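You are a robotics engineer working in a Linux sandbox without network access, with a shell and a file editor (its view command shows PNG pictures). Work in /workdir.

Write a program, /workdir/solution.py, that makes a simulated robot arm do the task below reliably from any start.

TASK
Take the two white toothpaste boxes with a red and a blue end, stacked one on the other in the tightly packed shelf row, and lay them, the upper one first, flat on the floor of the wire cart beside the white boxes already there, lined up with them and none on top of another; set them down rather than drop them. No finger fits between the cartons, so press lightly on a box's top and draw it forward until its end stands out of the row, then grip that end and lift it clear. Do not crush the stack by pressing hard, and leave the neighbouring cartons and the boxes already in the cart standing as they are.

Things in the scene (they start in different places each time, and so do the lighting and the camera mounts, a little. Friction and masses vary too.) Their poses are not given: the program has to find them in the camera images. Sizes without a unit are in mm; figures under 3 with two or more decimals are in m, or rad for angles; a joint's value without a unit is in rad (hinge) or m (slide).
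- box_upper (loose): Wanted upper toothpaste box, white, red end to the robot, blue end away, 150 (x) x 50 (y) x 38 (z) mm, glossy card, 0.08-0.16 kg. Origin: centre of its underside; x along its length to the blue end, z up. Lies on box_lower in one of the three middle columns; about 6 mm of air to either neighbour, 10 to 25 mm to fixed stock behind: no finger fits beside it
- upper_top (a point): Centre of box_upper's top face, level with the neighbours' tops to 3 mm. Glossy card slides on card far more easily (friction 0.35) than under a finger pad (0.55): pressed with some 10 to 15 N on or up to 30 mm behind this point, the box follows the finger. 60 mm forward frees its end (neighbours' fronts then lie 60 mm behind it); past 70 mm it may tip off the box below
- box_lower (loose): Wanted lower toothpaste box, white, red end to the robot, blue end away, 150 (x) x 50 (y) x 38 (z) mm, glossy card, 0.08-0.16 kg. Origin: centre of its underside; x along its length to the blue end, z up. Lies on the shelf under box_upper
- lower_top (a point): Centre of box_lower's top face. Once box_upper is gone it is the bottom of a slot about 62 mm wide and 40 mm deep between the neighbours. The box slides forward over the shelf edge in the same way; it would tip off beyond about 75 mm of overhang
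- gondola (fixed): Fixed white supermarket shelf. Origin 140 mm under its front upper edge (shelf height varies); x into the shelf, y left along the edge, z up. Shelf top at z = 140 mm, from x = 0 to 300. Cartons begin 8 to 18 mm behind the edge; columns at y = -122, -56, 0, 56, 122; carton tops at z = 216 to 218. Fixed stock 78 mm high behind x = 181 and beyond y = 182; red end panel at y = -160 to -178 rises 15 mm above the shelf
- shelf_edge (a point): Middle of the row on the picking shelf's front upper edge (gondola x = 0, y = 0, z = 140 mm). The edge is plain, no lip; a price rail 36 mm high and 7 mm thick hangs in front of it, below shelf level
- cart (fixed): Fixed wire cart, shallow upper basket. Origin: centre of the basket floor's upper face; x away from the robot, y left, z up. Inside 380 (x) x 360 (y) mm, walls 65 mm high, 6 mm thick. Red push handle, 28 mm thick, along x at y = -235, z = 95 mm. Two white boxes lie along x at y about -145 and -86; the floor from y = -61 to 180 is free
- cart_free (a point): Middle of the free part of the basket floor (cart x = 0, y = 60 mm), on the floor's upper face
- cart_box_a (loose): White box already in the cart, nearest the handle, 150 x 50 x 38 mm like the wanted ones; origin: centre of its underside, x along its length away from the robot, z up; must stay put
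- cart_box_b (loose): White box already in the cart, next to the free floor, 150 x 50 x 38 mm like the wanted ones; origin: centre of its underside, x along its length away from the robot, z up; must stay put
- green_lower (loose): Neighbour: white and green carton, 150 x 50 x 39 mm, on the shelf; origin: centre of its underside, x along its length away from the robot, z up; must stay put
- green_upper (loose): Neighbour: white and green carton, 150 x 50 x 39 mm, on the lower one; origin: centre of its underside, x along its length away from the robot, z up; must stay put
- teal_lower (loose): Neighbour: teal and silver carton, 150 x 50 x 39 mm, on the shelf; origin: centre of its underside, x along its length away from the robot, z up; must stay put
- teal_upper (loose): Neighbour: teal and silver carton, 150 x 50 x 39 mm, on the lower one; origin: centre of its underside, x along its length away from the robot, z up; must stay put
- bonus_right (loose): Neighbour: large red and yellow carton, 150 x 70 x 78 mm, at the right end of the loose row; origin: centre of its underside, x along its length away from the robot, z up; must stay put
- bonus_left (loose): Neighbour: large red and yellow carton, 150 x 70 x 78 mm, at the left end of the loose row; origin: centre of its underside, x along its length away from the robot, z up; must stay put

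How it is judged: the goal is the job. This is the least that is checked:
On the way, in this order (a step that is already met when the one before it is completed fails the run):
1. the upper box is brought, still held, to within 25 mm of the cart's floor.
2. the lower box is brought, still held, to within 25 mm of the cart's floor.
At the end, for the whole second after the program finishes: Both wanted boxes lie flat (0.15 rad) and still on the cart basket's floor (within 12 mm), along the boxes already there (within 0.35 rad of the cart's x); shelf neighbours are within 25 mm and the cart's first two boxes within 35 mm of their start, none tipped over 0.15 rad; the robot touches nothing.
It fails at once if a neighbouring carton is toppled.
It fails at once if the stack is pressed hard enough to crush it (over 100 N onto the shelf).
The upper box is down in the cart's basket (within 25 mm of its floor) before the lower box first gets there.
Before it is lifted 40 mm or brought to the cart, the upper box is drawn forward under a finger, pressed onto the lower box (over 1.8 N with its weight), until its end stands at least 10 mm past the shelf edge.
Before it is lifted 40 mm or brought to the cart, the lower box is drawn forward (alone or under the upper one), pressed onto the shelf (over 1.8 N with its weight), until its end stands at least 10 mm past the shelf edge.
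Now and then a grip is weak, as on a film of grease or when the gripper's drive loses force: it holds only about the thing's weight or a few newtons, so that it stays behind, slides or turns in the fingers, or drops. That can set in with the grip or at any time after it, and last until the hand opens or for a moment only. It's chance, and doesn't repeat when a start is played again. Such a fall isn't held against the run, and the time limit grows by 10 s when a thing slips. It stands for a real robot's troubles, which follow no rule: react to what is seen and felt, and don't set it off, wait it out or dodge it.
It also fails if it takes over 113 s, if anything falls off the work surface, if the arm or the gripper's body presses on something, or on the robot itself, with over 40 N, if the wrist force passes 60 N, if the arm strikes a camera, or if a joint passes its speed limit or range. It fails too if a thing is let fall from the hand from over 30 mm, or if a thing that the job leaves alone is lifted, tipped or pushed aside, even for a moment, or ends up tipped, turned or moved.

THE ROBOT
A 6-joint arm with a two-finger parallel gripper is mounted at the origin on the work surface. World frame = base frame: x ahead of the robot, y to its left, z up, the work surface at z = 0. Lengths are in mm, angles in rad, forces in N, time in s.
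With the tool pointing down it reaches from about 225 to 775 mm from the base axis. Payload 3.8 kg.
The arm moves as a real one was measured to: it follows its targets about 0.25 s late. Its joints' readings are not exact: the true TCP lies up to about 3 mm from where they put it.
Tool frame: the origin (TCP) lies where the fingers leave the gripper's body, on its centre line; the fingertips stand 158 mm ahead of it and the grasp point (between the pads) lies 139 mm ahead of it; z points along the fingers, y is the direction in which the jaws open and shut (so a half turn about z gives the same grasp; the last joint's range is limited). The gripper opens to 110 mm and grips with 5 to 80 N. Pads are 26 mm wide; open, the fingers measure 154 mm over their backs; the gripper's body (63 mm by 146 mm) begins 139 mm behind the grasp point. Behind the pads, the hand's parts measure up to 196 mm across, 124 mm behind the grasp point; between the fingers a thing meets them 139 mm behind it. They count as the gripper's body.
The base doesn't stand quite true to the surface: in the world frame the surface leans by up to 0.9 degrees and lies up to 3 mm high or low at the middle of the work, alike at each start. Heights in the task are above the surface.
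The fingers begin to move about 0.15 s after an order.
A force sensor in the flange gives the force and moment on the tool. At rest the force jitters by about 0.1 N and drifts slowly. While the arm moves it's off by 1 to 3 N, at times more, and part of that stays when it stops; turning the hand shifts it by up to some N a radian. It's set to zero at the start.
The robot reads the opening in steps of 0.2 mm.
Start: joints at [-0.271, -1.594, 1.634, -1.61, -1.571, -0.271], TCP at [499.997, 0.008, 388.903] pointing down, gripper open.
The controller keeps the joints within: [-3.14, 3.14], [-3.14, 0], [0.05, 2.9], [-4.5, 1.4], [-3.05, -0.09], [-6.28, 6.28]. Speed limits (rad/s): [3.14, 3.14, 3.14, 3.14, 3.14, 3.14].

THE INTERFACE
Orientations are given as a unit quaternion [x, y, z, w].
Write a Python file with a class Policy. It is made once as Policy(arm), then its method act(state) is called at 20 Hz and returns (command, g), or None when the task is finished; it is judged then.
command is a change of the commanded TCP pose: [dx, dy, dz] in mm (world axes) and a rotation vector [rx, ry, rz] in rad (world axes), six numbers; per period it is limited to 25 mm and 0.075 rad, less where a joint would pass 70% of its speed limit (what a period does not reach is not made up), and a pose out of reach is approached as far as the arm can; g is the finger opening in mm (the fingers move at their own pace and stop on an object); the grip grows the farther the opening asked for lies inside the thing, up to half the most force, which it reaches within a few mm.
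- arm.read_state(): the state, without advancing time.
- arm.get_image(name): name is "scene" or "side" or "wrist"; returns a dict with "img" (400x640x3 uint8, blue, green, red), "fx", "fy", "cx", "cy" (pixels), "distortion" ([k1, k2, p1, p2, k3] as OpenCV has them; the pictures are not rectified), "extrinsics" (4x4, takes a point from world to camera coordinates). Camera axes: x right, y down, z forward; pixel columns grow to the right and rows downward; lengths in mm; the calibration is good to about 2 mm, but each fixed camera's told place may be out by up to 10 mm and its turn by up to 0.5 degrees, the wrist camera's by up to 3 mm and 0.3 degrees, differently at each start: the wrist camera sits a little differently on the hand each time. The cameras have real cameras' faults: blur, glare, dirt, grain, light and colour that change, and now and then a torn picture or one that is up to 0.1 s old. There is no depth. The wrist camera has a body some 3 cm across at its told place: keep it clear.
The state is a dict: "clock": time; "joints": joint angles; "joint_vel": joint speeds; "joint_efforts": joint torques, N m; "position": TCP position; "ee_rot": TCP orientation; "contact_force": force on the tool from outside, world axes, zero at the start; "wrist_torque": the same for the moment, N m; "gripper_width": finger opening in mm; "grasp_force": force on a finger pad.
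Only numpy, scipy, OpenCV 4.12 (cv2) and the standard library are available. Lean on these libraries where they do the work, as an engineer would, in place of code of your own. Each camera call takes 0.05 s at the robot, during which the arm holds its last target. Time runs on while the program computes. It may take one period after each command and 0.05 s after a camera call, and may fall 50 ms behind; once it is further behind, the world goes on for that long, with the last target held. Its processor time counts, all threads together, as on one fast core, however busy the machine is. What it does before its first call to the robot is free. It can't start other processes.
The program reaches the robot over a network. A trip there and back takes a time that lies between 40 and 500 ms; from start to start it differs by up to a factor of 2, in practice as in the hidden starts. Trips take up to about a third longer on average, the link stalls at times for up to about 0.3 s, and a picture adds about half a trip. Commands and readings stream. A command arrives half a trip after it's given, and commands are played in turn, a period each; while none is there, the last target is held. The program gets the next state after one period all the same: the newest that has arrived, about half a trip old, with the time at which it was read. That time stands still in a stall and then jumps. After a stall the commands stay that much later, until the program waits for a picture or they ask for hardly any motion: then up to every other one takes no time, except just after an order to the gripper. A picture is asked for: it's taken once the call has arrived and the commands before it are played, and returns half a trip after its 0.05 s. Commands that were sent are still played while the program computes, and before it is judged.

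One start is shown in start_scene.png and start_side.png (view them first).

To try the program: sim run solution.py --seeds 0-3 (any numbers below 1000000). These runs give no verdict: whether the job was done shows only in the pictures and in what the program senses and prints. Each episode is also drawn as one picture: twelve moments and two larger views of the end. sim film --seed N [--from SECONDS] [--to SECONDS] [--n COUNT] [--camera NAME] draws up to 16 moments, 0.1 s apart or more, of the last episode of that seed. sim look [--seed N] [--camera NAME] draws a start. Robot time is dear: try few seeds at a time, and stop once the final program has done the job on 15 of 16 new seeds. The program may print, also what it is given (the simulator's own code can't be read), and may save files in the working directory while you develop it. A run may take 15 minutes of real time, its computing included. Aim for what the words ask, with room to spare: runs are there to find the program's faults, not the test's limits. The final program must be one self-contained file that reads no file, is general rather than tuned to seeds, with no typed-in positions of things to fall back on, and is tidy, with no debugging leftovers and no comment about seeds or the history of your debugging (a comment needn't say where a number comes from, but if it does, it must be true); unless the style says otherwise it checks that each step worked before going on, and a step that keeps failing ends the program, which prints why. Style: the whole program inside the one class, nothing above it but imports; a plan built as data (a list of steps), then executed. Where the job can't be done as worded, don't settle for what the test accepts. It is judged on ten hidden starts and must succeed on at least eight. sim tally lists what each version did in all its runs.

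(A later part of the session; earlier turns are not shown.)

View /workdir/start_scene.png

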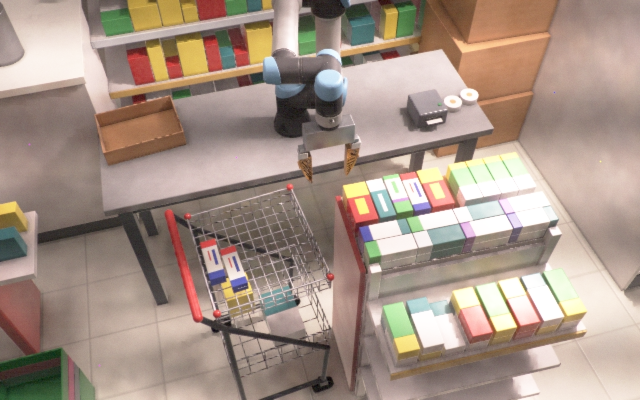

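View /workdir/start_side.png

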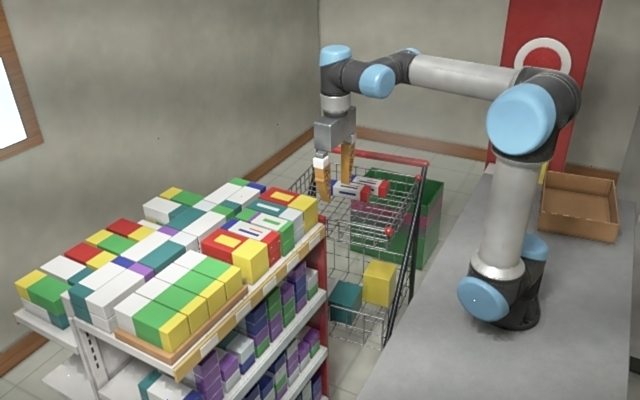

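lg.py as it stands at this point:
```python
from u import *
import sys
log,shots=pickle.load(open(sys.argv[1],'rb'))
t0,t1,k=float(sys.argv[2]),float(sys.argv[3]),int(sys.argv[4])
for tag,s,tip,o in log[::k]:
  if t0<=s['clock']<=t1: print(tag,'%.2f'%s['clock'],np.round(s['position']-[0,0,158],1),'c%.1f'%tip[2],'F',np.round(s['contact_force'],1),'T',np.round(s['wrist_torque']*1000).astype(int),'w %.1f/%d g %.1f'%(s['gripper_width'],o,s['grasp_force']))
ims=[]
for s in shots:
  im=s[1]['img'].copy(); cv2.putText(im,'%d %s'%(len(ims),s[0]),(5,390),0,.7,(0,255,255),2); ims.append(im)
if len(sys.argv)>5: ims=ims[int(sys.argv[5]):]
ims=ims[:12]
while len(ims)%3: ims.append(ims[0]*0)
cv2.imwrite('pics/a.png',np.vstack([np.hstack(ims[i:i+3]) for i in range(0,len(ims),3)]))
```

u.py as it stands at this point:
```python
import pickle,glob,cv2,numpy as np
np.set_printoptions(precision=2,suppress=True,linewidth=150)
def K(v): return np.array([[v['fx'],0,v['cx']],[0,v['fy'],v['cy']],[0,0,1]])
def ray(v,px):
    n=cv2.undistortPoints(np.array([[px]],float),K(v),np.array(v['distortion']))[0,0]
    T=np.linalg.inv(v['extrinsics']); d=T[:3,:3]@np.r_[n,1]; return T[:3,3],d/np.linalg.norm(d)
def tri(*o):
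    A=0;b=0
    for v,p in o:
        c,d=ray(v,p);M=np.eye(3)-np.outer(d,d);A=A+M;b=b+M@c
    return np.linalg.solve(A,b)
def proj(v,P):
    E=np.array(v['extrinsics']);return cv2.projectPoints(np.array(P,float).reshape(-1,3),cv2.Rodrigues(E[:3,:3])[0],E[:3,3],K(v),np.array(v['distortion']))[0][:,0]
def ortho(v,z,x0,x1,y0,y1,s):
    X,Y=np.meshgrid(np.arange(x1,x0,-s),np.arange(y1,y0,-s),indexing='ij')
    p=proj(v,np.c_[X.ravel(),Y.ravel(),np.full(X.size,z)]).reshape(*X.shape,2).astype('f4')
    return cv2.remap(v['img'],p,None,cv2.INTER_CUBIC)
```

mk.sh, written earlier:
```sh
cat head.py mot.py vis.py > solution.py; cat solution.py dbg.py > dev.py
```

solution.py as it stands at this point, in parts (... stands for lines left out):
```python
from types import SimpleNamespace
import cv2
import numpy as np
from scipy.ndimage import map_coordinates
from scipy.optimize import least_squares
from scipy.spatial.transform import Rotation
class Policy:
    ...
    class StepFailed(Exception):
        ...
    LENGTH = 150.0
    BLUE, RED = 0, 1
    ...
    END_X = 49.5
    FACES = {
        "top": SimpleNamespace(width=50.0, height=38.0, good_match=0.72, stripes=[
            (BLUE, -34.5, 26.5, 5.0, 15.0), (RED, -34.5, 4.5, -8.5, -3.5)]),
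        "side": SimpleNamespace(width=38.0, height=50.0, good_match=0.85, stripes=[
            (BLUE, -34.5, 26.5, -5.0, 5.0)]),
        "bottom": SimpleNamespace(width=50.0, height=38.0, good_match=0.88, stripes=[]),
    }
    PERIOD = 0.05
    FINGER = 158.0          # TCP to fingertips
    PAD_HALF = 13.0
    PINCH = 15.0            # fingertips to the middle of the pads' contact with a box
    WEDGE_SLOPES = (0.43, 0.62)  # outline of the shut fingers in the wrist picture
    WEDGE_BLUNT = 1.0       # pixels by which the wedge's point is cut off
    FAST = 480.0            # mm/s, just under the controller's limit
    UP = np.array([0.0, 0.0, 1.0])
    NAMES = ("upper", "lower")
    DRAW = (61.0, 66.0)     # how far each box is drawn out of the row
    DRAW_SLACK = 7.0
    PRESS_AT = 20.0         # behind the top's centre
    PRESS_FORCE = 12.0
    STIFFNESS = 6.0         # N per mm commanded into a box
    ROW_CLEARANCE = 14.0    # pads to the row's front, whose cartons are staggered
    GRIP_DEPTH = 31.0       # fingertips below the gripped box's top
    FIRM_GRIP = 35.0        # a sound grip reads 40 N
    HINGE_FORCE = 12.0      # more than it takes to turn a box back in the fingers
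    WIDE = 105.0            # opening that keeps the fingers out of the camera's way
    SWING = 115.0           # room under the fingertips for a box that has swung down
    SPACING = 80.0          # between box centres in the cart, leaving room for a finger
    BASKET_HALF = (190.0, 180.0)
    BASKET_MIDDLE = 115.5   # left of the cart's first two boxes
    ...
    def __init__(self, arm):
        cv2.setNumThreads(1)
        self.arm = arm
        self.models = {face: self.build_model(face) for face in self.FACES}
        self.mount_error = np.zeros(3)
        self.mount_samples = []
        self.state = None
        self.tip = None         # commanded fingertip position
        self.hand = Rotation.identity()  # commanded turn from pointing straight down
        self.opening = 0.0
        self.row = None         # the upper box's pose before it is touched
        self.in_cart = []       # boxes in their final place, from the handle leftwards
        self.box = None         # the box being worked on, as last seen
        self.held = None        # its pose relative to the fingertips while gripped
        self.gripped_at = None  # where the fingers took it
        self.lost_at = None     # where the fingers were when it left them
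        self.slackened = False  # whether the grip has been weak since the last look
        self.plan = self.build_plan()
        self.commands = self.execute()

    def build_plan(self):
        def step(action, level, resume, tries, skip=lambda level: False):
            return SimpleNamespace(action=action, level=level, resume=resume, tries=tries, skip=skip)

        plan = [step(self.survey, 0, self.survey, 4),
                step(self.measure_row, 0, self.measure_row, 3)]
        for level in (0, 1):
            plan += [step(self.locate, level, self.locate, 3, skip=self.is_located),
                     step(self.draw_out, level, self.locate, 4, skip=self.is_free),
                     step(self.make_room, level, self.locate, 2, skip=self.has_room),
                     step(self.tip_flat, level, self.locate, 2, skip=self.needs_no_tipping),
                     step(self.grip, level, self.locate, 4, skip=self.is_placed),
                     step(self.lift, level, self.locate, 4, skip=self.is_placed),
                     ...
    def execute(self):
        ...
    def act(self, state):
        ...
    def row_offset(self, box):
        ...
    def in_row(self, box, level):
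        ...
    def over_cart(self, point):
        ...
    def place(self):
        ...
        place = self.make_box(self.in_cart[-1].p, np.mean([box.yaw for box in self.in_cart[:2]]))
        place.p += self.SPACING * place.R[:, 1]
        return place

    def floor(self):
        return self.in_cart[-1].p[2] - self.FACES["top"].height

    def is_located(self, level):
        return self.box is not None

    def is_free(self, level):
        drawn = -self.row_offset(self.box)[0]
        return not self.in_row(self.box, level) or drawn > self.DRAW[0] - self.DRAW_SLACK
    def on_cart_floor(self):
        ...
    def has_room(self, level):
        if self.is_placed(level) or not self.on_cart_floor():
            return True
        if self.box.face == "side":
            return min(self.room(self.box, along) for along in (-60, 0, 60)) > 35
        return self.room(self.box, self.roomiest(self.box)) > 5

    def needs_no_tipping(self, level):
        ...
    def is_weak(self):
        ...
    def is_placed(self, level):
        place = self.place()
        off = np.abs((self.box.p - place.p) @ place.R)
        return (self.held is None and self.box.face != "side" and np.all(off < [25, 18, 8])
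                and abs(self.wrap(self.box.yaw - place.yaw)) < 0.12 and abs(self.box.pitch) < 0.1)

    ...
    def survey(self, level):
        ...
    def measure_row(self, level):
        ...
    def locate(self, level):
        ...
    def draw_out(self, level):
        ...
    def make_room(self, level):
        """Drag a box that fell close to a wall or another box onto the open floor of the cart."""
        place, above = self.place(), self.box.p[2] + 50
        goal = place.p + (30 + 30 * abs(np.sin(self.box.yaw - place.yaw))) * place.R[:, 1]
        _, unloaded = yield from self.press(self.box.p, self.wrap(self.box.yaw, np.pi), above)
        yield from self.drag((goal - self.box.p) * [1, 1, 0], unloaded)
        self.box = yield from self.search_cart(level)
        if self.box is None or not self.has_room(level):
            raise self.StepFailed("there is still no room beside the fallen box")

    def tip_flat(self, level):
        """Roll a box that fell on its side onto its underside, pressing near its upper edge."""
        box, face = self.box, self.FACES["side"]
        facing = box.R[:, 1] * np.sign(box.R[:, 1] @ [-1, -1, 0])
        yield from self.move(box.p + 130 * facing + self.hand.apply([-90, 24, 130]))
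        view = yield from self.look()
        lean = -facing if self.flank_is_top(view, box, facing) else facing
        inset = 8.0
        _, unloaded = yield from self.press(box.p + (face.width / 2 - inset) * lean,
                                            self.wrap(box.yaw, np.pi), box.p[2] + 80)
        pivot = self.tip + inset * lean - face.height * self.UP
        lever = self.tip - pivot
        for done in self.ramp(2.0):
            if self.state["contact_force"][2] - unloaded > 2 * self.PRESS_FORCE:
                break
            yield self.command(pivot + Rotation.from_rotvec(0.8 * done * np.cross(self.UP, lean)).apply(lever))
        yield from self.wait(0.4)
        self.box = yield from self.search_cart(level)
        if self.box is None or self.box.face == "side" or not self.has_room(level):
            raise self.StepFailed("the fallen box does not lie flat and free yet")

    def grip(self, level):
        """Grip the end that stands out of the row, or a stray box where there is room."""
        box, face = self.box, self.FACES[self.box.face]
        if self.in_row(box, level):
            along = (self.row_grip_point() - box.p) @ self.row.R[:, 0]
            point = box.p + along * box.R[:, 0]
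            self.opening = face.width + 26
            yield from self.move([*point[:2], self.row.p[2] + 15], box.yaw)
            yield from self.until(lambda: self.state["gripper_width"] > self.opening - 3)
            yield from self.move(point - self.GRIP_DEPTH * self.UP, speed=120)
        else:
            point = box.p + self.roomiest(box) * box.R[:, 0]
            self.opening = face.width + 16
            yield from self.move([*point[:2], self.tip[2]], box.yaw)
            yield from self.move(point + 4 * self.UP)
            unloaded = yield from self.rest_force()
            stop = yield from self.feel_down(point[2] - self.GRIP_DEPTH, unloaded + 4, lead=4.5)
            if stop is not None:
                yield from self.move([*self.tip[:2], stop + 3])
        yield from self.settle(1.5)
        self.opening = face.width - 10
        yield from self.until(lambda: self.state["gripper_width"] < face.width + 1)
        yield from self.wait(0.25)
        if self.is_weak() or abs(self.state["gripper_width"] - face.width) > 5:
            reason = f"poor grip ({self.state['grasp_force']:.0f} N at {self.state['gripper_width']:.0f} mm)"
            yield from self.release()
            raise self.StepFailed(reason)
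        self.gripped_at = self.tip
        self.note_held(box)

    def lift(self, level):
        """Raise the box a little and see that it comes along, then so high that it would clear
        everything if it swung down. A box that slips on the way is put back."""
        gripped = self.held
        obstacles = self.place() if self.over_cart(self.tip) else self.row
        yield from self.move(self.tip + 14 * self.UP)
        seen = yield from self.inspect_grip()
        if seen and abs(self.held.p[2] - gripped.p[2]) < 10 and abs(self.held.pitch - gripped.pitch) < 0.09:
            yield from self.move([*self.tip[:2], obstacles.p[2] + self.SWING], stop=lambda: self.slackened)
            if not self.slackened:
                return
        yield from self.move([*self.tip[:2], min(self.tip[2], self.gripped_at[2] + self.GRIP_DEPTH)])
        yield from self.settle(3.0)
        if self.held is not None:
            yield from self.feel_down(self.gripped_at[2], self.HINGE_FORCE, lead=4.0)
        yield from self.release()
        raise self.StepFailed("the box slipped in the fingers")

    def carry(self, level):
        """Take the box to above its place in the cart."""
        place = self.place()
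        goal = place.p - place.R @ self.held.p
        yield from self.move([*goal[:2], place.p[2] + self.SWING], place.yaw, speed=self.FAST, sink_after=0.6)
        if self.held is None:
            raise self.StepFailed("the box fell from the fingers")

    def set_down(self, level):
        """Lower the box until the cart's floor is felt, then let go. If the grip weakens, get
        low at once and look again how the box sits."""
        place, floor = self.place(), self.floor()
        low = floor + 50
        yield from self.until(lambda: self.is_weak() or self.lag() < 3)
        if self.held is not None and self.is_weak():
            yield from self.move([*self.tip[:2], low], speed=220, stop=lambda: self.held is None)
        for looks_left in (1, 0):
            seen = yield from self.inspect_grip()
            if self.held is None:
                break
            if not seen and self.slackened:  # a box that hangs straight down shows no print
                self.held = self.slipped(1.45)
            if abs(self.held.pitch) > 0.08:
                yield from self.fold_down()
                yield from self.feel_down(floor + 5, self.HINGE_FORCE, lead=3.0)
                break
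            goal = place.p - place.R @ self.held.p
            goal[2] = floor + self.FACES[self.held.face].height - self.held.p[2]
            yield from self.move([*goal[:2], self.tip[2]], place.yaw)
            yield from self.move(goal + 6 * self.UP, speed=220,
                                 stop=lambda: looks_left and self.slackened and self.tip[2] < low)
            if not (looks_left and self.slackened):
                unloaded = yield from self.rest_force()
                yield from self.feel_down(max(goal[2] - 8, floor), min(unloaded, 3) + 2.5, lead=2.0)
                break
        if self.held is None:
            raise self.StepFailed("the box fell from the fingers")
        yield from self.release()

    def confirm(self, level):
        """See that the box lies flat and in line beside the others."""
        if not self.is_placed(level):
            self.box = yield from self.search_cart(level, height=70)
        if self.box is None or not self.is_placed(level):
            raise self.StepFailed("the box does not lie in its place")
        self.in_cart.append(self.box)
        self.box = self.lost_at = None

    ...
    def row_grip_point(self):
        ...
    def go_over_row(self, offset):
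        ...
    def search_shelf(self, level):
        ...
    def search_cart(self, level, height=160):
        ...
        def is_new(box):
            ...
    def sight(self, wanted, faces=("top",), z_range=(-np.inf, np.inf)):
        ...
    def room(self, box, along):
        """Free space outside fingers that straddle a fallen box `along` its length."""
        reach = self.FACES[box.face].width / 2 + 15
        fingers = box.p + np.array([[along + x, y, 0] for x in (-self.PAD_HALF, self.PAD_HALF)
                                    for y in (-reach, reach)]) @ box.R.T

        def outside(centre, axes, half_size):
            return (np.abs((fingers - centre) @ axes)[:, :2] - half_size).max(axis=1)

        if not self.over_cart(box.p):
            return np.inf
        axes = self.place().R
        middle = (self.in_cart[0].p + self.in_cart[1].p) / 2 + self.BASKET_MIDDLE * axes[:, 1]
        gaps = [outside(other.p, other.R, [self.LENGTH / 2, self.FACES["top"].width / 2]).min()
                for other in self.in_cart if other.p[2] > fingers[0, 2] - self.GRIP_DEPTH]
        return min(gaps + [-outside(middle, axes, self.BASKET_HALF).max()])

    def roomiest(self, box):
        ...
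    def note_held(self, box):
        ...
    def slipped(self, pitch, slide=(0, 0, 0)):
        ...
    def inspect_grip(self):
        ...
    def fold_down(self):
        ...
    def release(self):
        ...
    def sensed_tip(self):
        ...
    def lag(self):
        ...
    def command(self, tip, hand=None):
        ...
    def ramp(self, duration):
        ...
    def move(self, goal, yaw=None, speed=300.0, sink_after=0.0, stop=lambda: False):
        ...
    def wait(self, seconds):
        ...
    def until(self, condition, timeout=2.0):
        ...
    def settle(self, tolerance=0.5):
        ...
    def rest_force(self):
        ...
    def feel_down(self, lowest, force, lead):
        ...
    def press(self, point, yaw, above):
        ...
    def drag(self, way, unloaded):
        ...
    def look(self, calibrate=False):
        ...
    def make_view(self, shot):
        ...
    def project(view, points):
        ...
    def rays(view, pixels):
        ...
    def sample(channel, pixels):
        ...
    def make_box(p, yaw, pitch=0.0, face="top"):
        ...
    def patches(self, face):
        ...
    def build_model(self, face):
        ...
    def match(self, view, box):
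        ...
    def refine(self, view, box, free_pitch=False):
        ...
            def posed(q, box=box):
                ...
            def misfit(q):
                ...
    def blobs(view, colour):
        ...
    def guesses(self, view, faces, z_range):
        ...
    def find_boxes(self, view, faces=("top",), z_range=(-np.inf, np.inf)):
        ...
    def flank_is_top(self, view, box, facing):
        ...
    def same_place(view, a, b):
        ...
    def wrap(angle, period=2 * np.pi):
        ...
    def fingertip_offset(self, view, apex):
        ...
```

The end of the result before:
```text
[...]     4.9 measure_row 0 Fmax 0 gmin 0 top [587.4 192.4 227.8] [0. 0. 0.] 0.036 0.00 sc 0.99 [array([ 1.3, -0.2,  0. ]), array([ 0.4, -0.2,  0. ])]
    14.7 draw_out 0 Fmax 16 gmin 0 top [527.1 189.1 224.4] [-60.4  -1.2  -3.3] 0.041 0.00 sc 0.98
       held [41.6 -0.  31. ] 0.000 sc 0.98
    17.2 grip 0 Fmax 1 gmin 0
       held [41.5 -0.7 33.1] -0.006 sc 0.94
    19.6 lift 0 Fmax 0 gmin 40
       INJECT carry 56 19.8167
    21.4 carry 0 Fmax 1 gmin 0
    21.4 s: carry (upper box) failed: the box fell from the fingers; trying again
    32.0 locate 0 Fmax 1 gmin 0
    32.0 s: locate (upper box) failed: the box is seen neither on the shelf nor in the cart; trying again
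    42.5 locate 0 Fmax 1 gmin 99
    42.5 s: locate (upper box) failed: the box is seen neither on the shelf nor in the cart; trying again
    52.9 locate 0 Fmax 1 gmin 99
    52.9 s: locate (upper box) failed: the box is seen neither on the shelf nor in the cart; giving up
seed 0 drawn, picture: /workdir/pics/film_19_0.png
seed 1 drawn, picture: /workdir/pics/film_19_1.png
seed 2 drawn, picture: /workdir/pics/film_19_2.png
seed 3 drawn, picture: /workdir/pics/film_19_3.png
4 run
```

```bash
cd /workdir; sim film --seed 3 --from 19.6 --to 22 --n 9 --camera side; python3 lg.py d/r11532.pkl 0 0 10 9 >/dev/null; cp $(ls -t pics/film* | head -1) pics/b.png; python3 - <<'E'
from u import *
log,_=pickle.load(open('d/r9826.pkl','rb'))
for t,s,tip,o in log:
  if 16.4<s['clock']<18: print(t,s['clock'],round(s['position'][2]-158,1),round(s['grasp_force'],1),round(s['gripper_width'],1))
E
```

View /workdir/pics/b.png

View /workdir/pics/a.png

```text
picture: /workdir/pics/part_0_3.png
grip 16.5083 162.7 40.0 48.0
lift 16.5583 162.7 40.0 48.0
lift 16.575 162.7 40.0 48.0
lift 16.625 162.7 40.0 48.0
lift 16.6833 162.7 40.0 48.0
lift 16.7333 162.7 40.0 48.0
lift 16.8 162.7 12.9 49.2
lift 16.8667 162.7 9.8 49.4
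lift 16.9167 162.8 9.6 49.4
lift 16.9667 163.2 9.6 49.4
lift 17.0167 164.2 9.6 49.4
lift 17.05 165.2 9.6 49.4
lift 17.1 167.2 9.6 49.4
lift 17.1167 167.9 9.6 49.4
lift 17.1667 170.0 40.0 47.6
lift 17.2583 173.0 40.0 47.6
lift 17.3083 174.1 40.0 47.6
lift 17.3583 174.8 40.0 47.6
lift 17.4083 175.4 40.0 47.6
lift 17.4583 175.8 40.0 47.6
lift 17.5083 176.0 40.0 47.6
lift 17.5583 176.2 40.0 47.6
```

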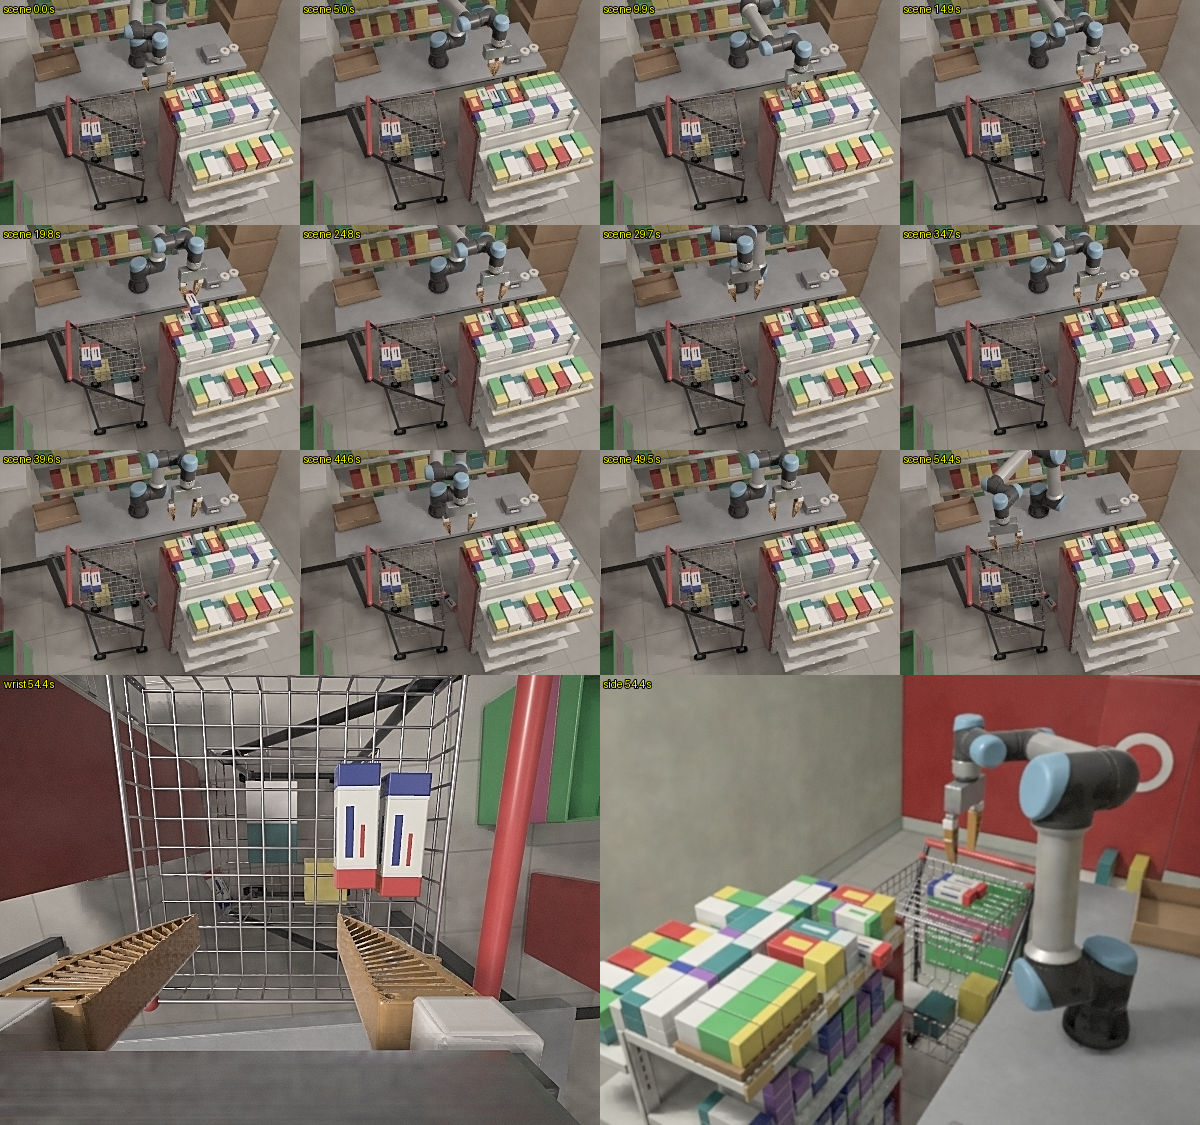

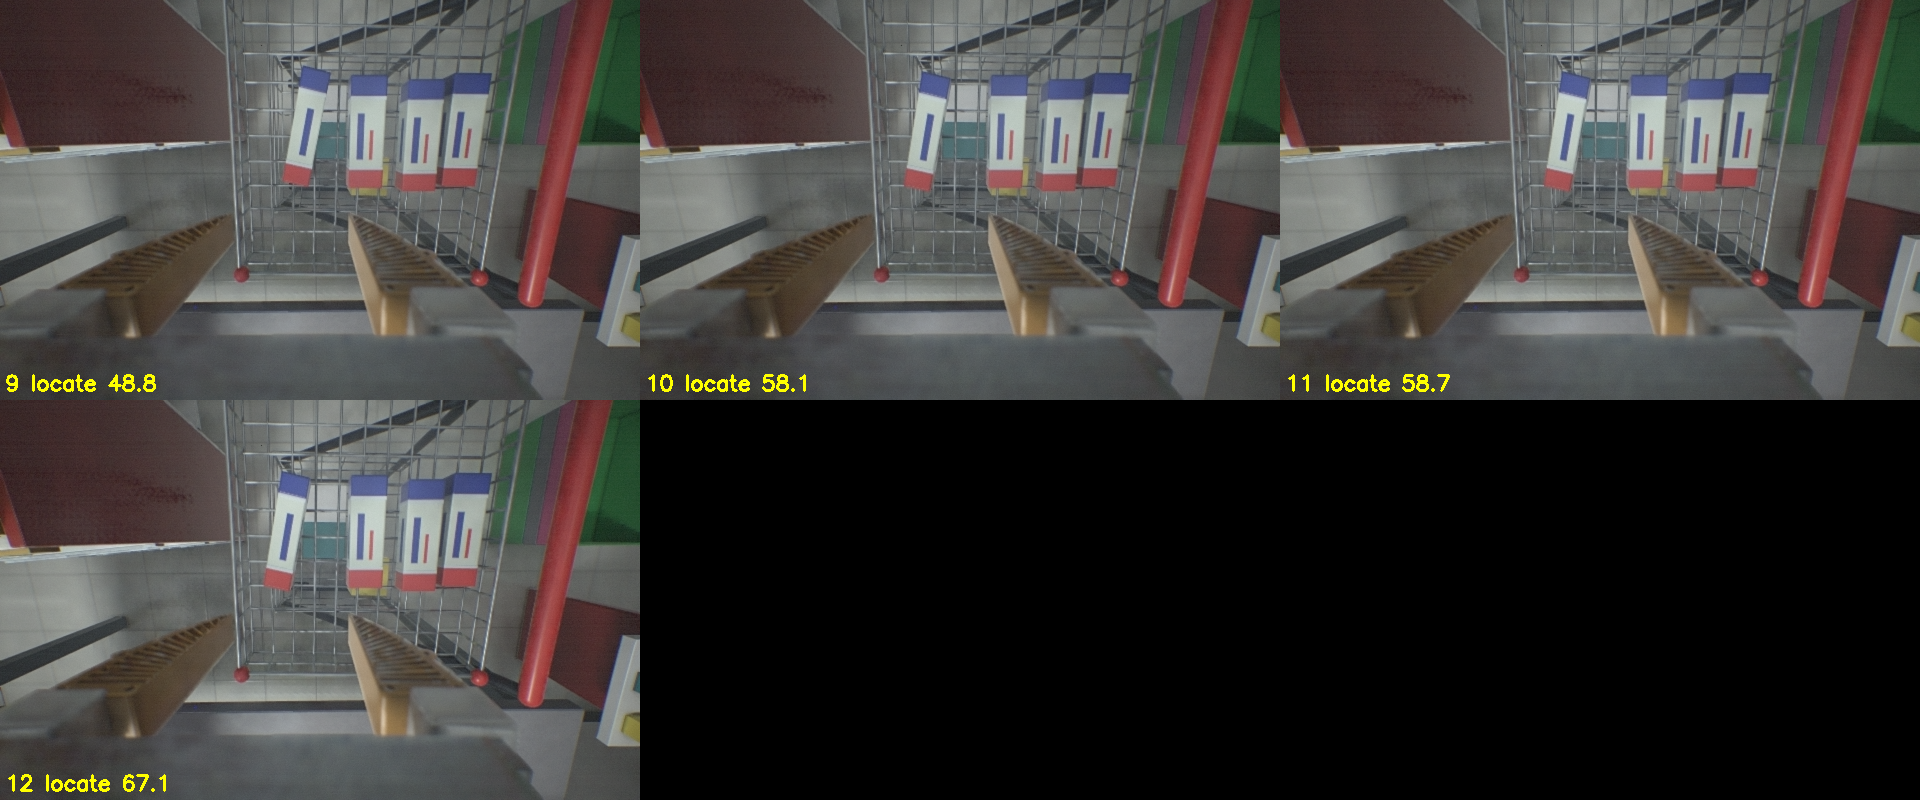

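```bash
cd /workdir; python3 - <<'E'
s=open('mot.py').read()
def rep(a,b):
    global s
    assert s.count(a)==1,(s.count(a),a)
    s=s.replace(a,b)
rep('''skip=self.needs_no_tipping),
''','''skip=self.needs_no_tipping),
                     step(self.make_room, level, self.locate, 2, skip=self.has_room),
''')
rep("return min(self.room(self.box, along) for along in (-60, 0, 60)) > 35","return self.room(self.box, 0) > 30")
rep('''        goal = place.p + (30 + 30 * abs(np.sin(self.box.yaw - place.yaw))) * place.R[:, 1]
''','''        last, left = self.in_cart[-1].p, place.R[:, 1]
        to_wall = (self.basket_middle() - last) @ left + self.BASKET_HALF[1]
        goal = last + (self.FACES["top"].width / 2 + to_wall) / 2 * left
''')
rep('''        axes = self.place().R
        middle = (self.in_cart[0].p + self.in_cart[1].p) / 2 + self.BASKET_MIDDLE * axes[:, 1]
''','')
rep("outside(middle, axes, self.BASKET_HALF)","outside(self.basket_middle(), self.place().R, self.BASKET_HALF)")
rep('''    def is_located(self''','''    def basket_middle(self):
        return (self.in_cart[0].p + self.in_cart[1].p) / 2 + self.BASKET_MIDDLE * self.place().R[:, 1]

    def is_located(self''')
rep(''' or self.box.face == "side" or not self.has_room(level):
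            raise self.StepFailed("the fallen box does not lie flat and free yet")''',''' or self.box.face == "side":
            raise self.StepFailed("the fallen box did not roll over")''')
rep("return (self.held is None and self.box.face","return (self.laid and self.box.face")
rep('''            raise self.StepFailed("the box fell from the fingers")
        yield from self.release()
''','''            raise self.StepFailed("the box fell from the fingers")
        yield from self.release()
        self.laid = True
''')
rep('''        if not self.is_placed(level):
            self.box = yield from self.search_cart(level, height=70)
''','''        self.box = yield from self.search_cart(level, height=70)
''')
rep('''        self.box = self.lost_at = None
''','''        self.box, self.lost_at, self.laid = None, None, False
''')
rep("        self.gripped_at = self.tip\n","        self.gripped_at, self.laid = self.tip, False\n")
rep('''        self.plan = self''','''        self.laid = False       # whether it has been set down in the cart
        self.plan = self''')
rep('''        yield from self.move([*self.tip[:2], min(self.tip[2], self.gripped_at[2] + self.GRIP_DEPTH)])
''','''        yield from self.move([*self.tip[:2], min(self.tip[2], self.gripped_at[2] + self.GRIP_DEPTH + 4)],
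                             speed=150, stop=lambda: self.held is None)
''')
open('mot.py','w').write(s)
E
sed -i 's/tip_over/make_room tip_flat/' dbg.py
cat >> inj.py <<'E'
_do=Policy.draw_out
def draw_out(s,level):
    s.PRESS_FORCE=5. if level==0 and s.id in LIGHT else 12.
    yield from _do(s,level)
Policy.draw_out=draw_out
E
sh mk.sh; (cat dev.py inj.py; echo "LIGHT=[9826];ROLL={(11532,1):('roll',1.0,0)};FAULTS={9826:[('lift',1,32,200,49.8)]}") > devi.py; sim run devi.py --seeds 0-1
```

```text
seed 0: ran (76.65 s, 0.47 s of it while the program computed)
  peaks (forces smoothed over 0.04 s; joint_speed as a share of its limit): {'wrist_N': 15.3, 'joint_speed': 0.27}
  printed:
    id 9826
    2.4 survey 0 Fmax 0 gmin 0 (array([ 582.3, -409.8,   45.1]), 0.068, 0.94) (array([ 635. , -347.8,   47.9]), 0.038, 0.95)
    4.8 measure_row 0 Fmax 1 gmin 0 top [613.4 131.4 195. ] [0. 0. 0.] -0.084 0.00 sc 0.98 [array([-0.2, -1.9,  0. ]), array([-2. , -2.8,  0. ])]
    14.0 draw_out 0 Fmax 14 gmin 0 top [552.7 135.2 193.7] [-60.8  -1.3  -1.3] -0.077 0.00 sc 0.96
       held [41.2 -0.  31. ] 0.000 sc 0.96
    16.6 grip 0 Fmax 1 gmin 0
       held [41.4  0.3 32.3] 0.017 sc 0.94
    18.9 lift 0 Fmax 0 gmin 40
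    20.4 carry 0 Fmax 0 gmin 40
       held [41.4  0.3 33.1] 0.003 sc 0.98
    27.1 set_down 0 Fmax 10 gmin 40
    29.7 confirm 0 Fmax 1 gmin 99 (array([ 635. , -347.8,   47.9]), 0.038, 0.95) (array([ 631.1, -267.3,   48.4]), 0.058, 0.97)
    33.5 locate 1 Fmax 1 gmin 99 top [615.  131.6 156.6] [  1.5   0.3 -38.4] -0.083 0.00 sc 0.94
    43.4 draw_out 1 Fmax 14 gmin 0 top [547.9 135.5 155.7] [-65.6  -1.4 -39.3] -0.073 0.00 sc 0.97
       held [36.4 -0.  31. ] 0.000 sc 0.97
    46.4 grip 1 Fmax 1 gmin 0
       held [36.4  0.1 32.9] 0.002 sc 0.93
       INJECT lift 49.8 48.3417
    57.2 lift 1 Fmax 6 gmin 2
    57.2 s: lift (lower box) failed: the box slipped in the fingers; trying again
    59.4 locate 1 Fmax 1 gmin 99 top [548.3 136.4 159.4] [-65.3  -0.5 -35.6] -0.070 0.00 sc 0.97
       held [36.7  0.  31. ] 0.000 sc 0.97
    62.4 grip 1 Fmax 1 gmin 0
       held [36.7  0.3 29.2] 0.004 sc 0.93
    65.0 lift 1 Fmax 1 gmin 40
    66.4 carry 1 Fmax 1 gmin 40
       held [36.9  0.3 30.1] 0.003 sc 0.98
    72.7 set_down 1 Fmax 16 gmin 40
    75.1 confirm 1 Fmax 2 gmin 99 (array([ 631.1, -267.3,   48.4]), 0.058, 0.97) (array([ 627.2, -187. ,   50.3]), 0.056, 0.97)
    Both boxes lie in the cart.
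seed 1: ran (76.08 s, 1.31 s of it while the program computed)
  peaks (forces smoothed over 0.04 s; joint_speed as a share of its limit): {'wrist_N': 12.38, 'joint_speed': 0.3}
  printed:
    id 11532
    2.1 survey 0 Fmax 1 gmin 0 (array([ 558.8, -455.9,   45.8]), -0.004, 0.94) (array([ 551.3, -395.4,   46.4]), 0.021, 0.93)
    4.6 measure_row 0 Fmax 1 gmin 0 top [609.  265.1 200.8] [0. 0. 0.] 0.107 0.00 sc 0.96 [array([ 2.5, -1.7,  0. ]), array([ 1.3, -2.3,  0. ])]
    13.4 draw_out 0 Fmax 13 gmin 0 top [548.8 257.3 199.2] [-60.7  -1.3  -1.6] 0.114 0.00 sc 0.99
       held [41.3  0.  31. ] 0.000 sc 0.99
    15.5 grip 0 Fmax 2 gmin 0
       held [41.4  0.1 31.9] 0.001 sc 0.98
    17.7 lift 0 Fmax 1 gmin 40
    19.7 carry 0 Fmax 0 gmin 40
       held [41.3  0.2 32.2] -0.008 sc 0.96
    25.6 set_down 0 Fmax 13 gmin 40
    27.7 confirm 0 Fmax 1 gmin 99 (array([ 551.3, -395.4,   46.4]), 0.021, 0.93) (array([ 551.3, -315.1,   47.5]), 0.006, 0.98)
    31.5 locate 1 Fmax 1 gmin 99 top [549.4 257.4 162.7] [-60.1  -1.3 -38.1] 0.111 0.00 sc 0.98
       held [41.9 -0.  31. ] 0.000 sc 0.98
    34.4 grip 1 Fmax 2 gmin 0
       held [42.   0.1 30.2] 0.008 sc 0.98
    36.7 lift 1 Fmax 1 gmin 40
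    38.5 carry 1 Fmax 1 gmin 40
    47.3 set_down 1 Fmax 0 gmin 0
    47.3 s: set_down (lower box) failed: the box fell from the fingers; trying again
    55.8 locate 1 Fmax 2 gmin 0
    55.8 s: locate (lower box) failed: the box is seen neither on the shelf nor in the cart; trying again
    65.1 locate 1 Fmax 3 gmin 99
    65.1 s: locate (lower box) failed: the box is seen neither on the shelf nor in the cart; trying again
    74.6 locate 1 Fmax 3 gmin 99
    74.6 s: locate (lower box) failed: the box is seen neither on the shelf nor in the cart; giving up
seed 0 drawn, picture: /workdir/pics/film_21_0.png
seed 1 drawn, picture: /workdir/pics/film_21_1.png
2 run
```

```bash
cd /workdir; python3 lg.py d/r11532.pkl 0 0 10 9 >/dev/null; cp d/r11532.pkl d/lean.pkl
```

View /workdir/pics/film_21_1.png

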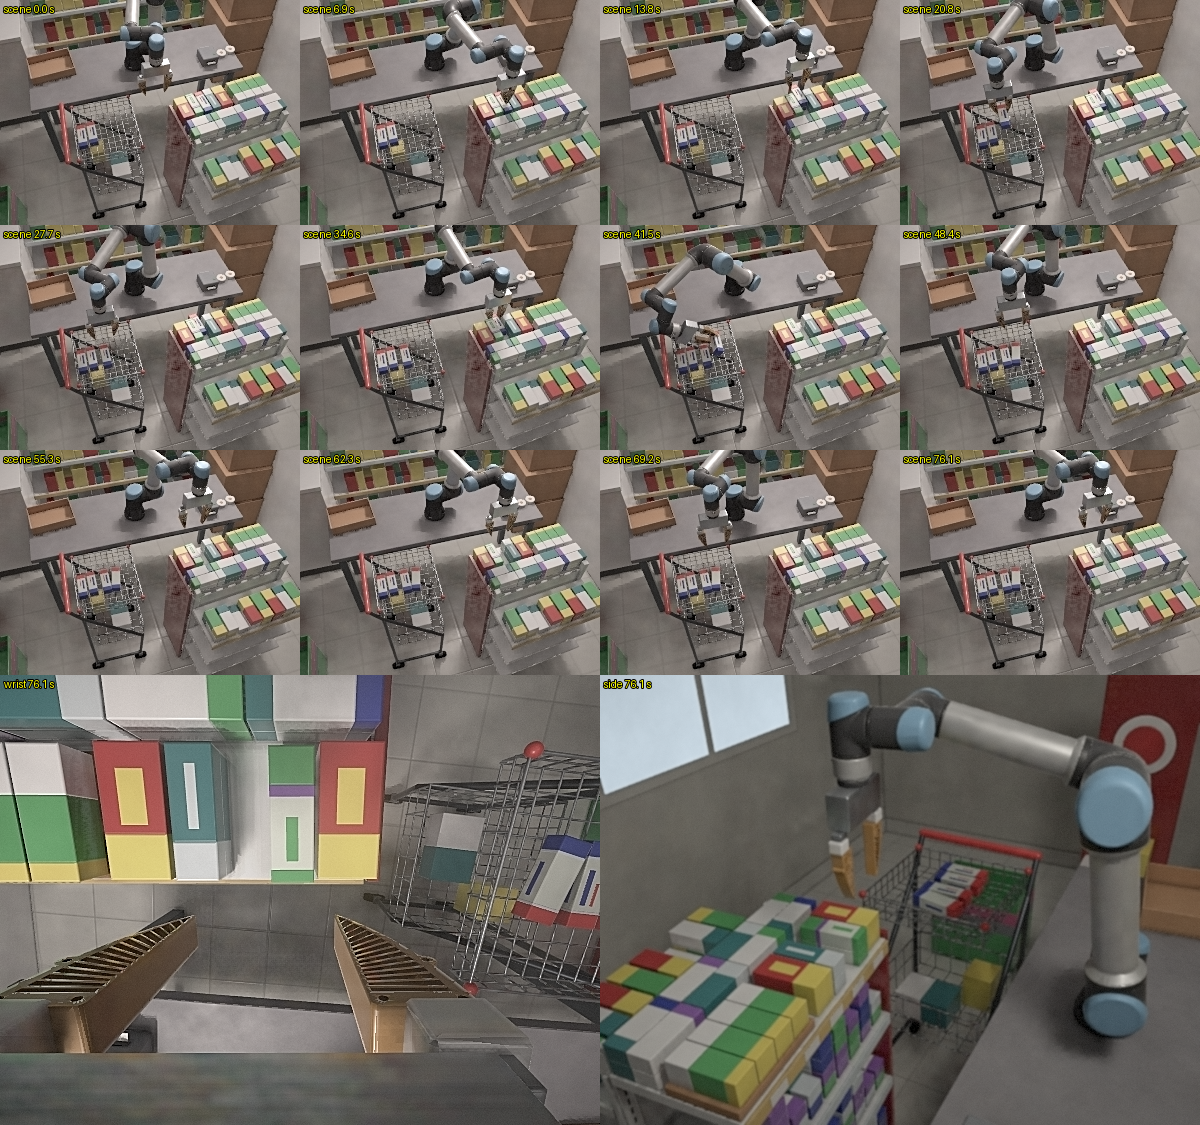

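```bash
cd /workdir; cat > t2.py <<'E'
from u import *
from solution import Policy
P=Policy(None)
log,shots=pickle.load(open('d/lean.pkl','rb'))
s=[s for s in shots if s[0].startswith('locate 4')][0]; P.mount_error=s[4]; v=P.make_view(s[1])
G=list(P.guesses(v,P.FACES,(47,92)))
for b in G:b.score=P.match(v,b)
for b in sorted(G,key=lambda b:-b.score)[:40]:
    r=P.refine(v,b); print(b.face,b.p,'%.2f %.2f'%(b.yaw,b.score),r.p,'%.2f %.2f'%(r.yaw,r.score))
print([(b.face,b.p,b.score) for b in P.find_boxes(v,P.FACES,(47,92))])
cv2.imwrite('pics/a.png',cv2.resize(s[1]['img'][40:240,260:520],None,fx=4,fy=4,interpolation=cv2.INTER_CUBIC))
E
python3 t2.py
```

View /workdir/pics/a.png

```text
top [ 552.78 -315.26   47.  ] -0.00 0.98 [ 552.47 -315.12   47.41] -0.00 0.98
top [ 555.76 -455.84   47.  ] -0.01 0.97 [ 555.71 -455.65   46.8 ] -0.01 0.97
top [ 555.73 -455.87   47.  ] -0.01 0.97 [ 555.73 -455.57   46.94] -0.01 0.97
top [ 555.81 -455.91   47.  ] -0.01 0.97 [ 555.72 -455.65   46.8 ] -0.01 0.97
top [ 548.89 -395.45   47.  ] 0.01 0.97 [ 548.06 -395.36   46.69] 0.01 0.97
top [ 548.83 -394.74   48.89] 0.01 0.97 [ 548.02 -395.3    46.86] 0.01 0.97
top [ 548.16 -393.76   47.  ] 0.01 0.96 [ 548.06 -395.4    46.61] 0.02 0.97
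top [ 553.08 -314.05   55.44] 0.04 0.95 [ 552.44 -315.15   47.45] -0.00 0.98
top [ 553.48 -447.46   59.2 ] 0.00 0.95 [ 555.74 -455.62   46.88] -0.01 0.97
side [ 548.75 -385.45   47.  ] 0.01 0.94 [ 547.94 -385.37   47.19] 0.01 0.94
side [ 548.7  -384.74   48.89] 0.01 0.94 [ 547.93 -385.33   47.24] 0.01 0.94
side [ 555.83 -445.87   47.  ] -0.01 0.93 [ 555.73 -445.85   46.95] -0.00 0.93
side [ 555.86 -445.84   47.  ] -0.01 0.93 [ 555.71 -445.83   46.96] -0.00 0.93
side [ 555.92 -445.91   47.  ] -0.01 0.93 [ 555.69 -445.78   47.14] -0.00 0.93
side [ 552.66 -304.06   55.44] 0.04 0.93 [ 552.43 -305.2    47.12] -0.00 0.92
side [ 552.82 -305.26   47.  ] -0.00 0.91 [ 552.45 -305.17   47.26] 0.00 0.92
bottom [ 548.16 -393.76   47.  ] 0.01 0.75 [ 547.95 -393.95   47.53] 0.02 0.74
bottom [ 553.48 -447.46   59.2 ] 0.00 0.75 [ 555.69 -454.95   47.31] -0.01 0.70
side [ 547.17 -429.59   92.  ] 0.00 0.39 [ 555.68 -445.69   47.35] -0.01 0.93
side [ 540.4  -376.38   92.  ] 0.01 0.39 [ 547.9  -385.36   47.15] 0.01 0.94
top [ 672.66 -393.07   47.  ] 3.15 0.00 [ 672.66 -393.07   47.  ] 3.15 0.00
side [ 664.9  -375.69   92.  ] 3.15 0.00 [ 664.9  -375.69   92.  ] 3.15 0.00
bottom [ 672.66 -393.07   47.  ] 3.15 0.00 [ 672.66 -393.07   47.  ] 3.15 0.00
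top [ 677.98 -447.     59.2 ] 3.15 0.00 [ 677.98 -447.     59.2 ] 3.15 0.00
side [ 671.67 -429.13   92.  ] 3.15 0.00 [ 671.67 -429.13   92.  ] 3.15 0.00
bottom [ 677.98 -447.     59.2 ] 3.15 0.00 [ 677.98 -447.     59.2 ] 3.15 0.00
top [ 544.87 -295.22   47.  ] 3.14 -0.16 [ 545.09 -295.37   46.18] 3.14 -0.16
top [ 544.24 -294.41   55.44] 3.18 -0.17 [ 545.01 -295.29   46.54] 3.14 -0.16
top [ 540.57 -374.85   48.89] 3.15 -0.18 [ 540.28 -378.02   40.18] 3.16 -0.19
top [ 540.61 -375.56   47.  ] 3.16 -0.19 [ 540.35 -377.33   42.09] 3.15 -0.19
side [ 544.82 -305.22   47.  ] 3.14 -0.20 [ 545.04 -305.37   46.18] 3.14 -0.20
side [ 540.7  -384.85   48.89] 3.15 -0.21 [ 540.42 -388.02   40.18] 3.16 -0.22
side [ 544.66 -304.4    55.44] 3.18 -0.21 [ 544.98 -305.29   46.54] 3.14 -0.20
side [ 540.75 -385.56   47.  ] 3.16 -0.21 [ 540.46 -387.33   42.09] 3.15 -0.21
top [ 547.93 -435.79   47.  ] 3.13 -0.22 [ 548.05 -439.42   40.15] 3.14 -0.23
top [ 547.97 -435.76   47.  ] 3.13 -0.22 [ 548.14 -439.65   39.6 ] 3.14 -0.23
top [ 548.04 -435.82   47.  ] 3.13 -0.22 [ 548.   -439.25   40.52] 3.14 -0.23
side [ 547.83 -445.79   47.  ] 3.13 -0.22 [ 548.07 -450.48   38.18] 3.14 -0.23
side [ 547.86 -445.75   47.  ] 3.13 -0.22 [ 548.08 -449.96   39.14] 3.14 -0.23
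side [ 547.92 -445.82   47.  ] 3.13 -0.22 [ 547.95 -449.25   40.52] 3.14 -0.23
[('top', array([ 552.47, -315.12,   47.41]), np.float64(0.978780653865014)), ('top', array([ 555.71, -455.65,   46.8 ]), np.float64(0.9718464221860034)), ('top', array([ 548.06, -395.36,   46.69]), np.float64(0.9687439246614697))]
```

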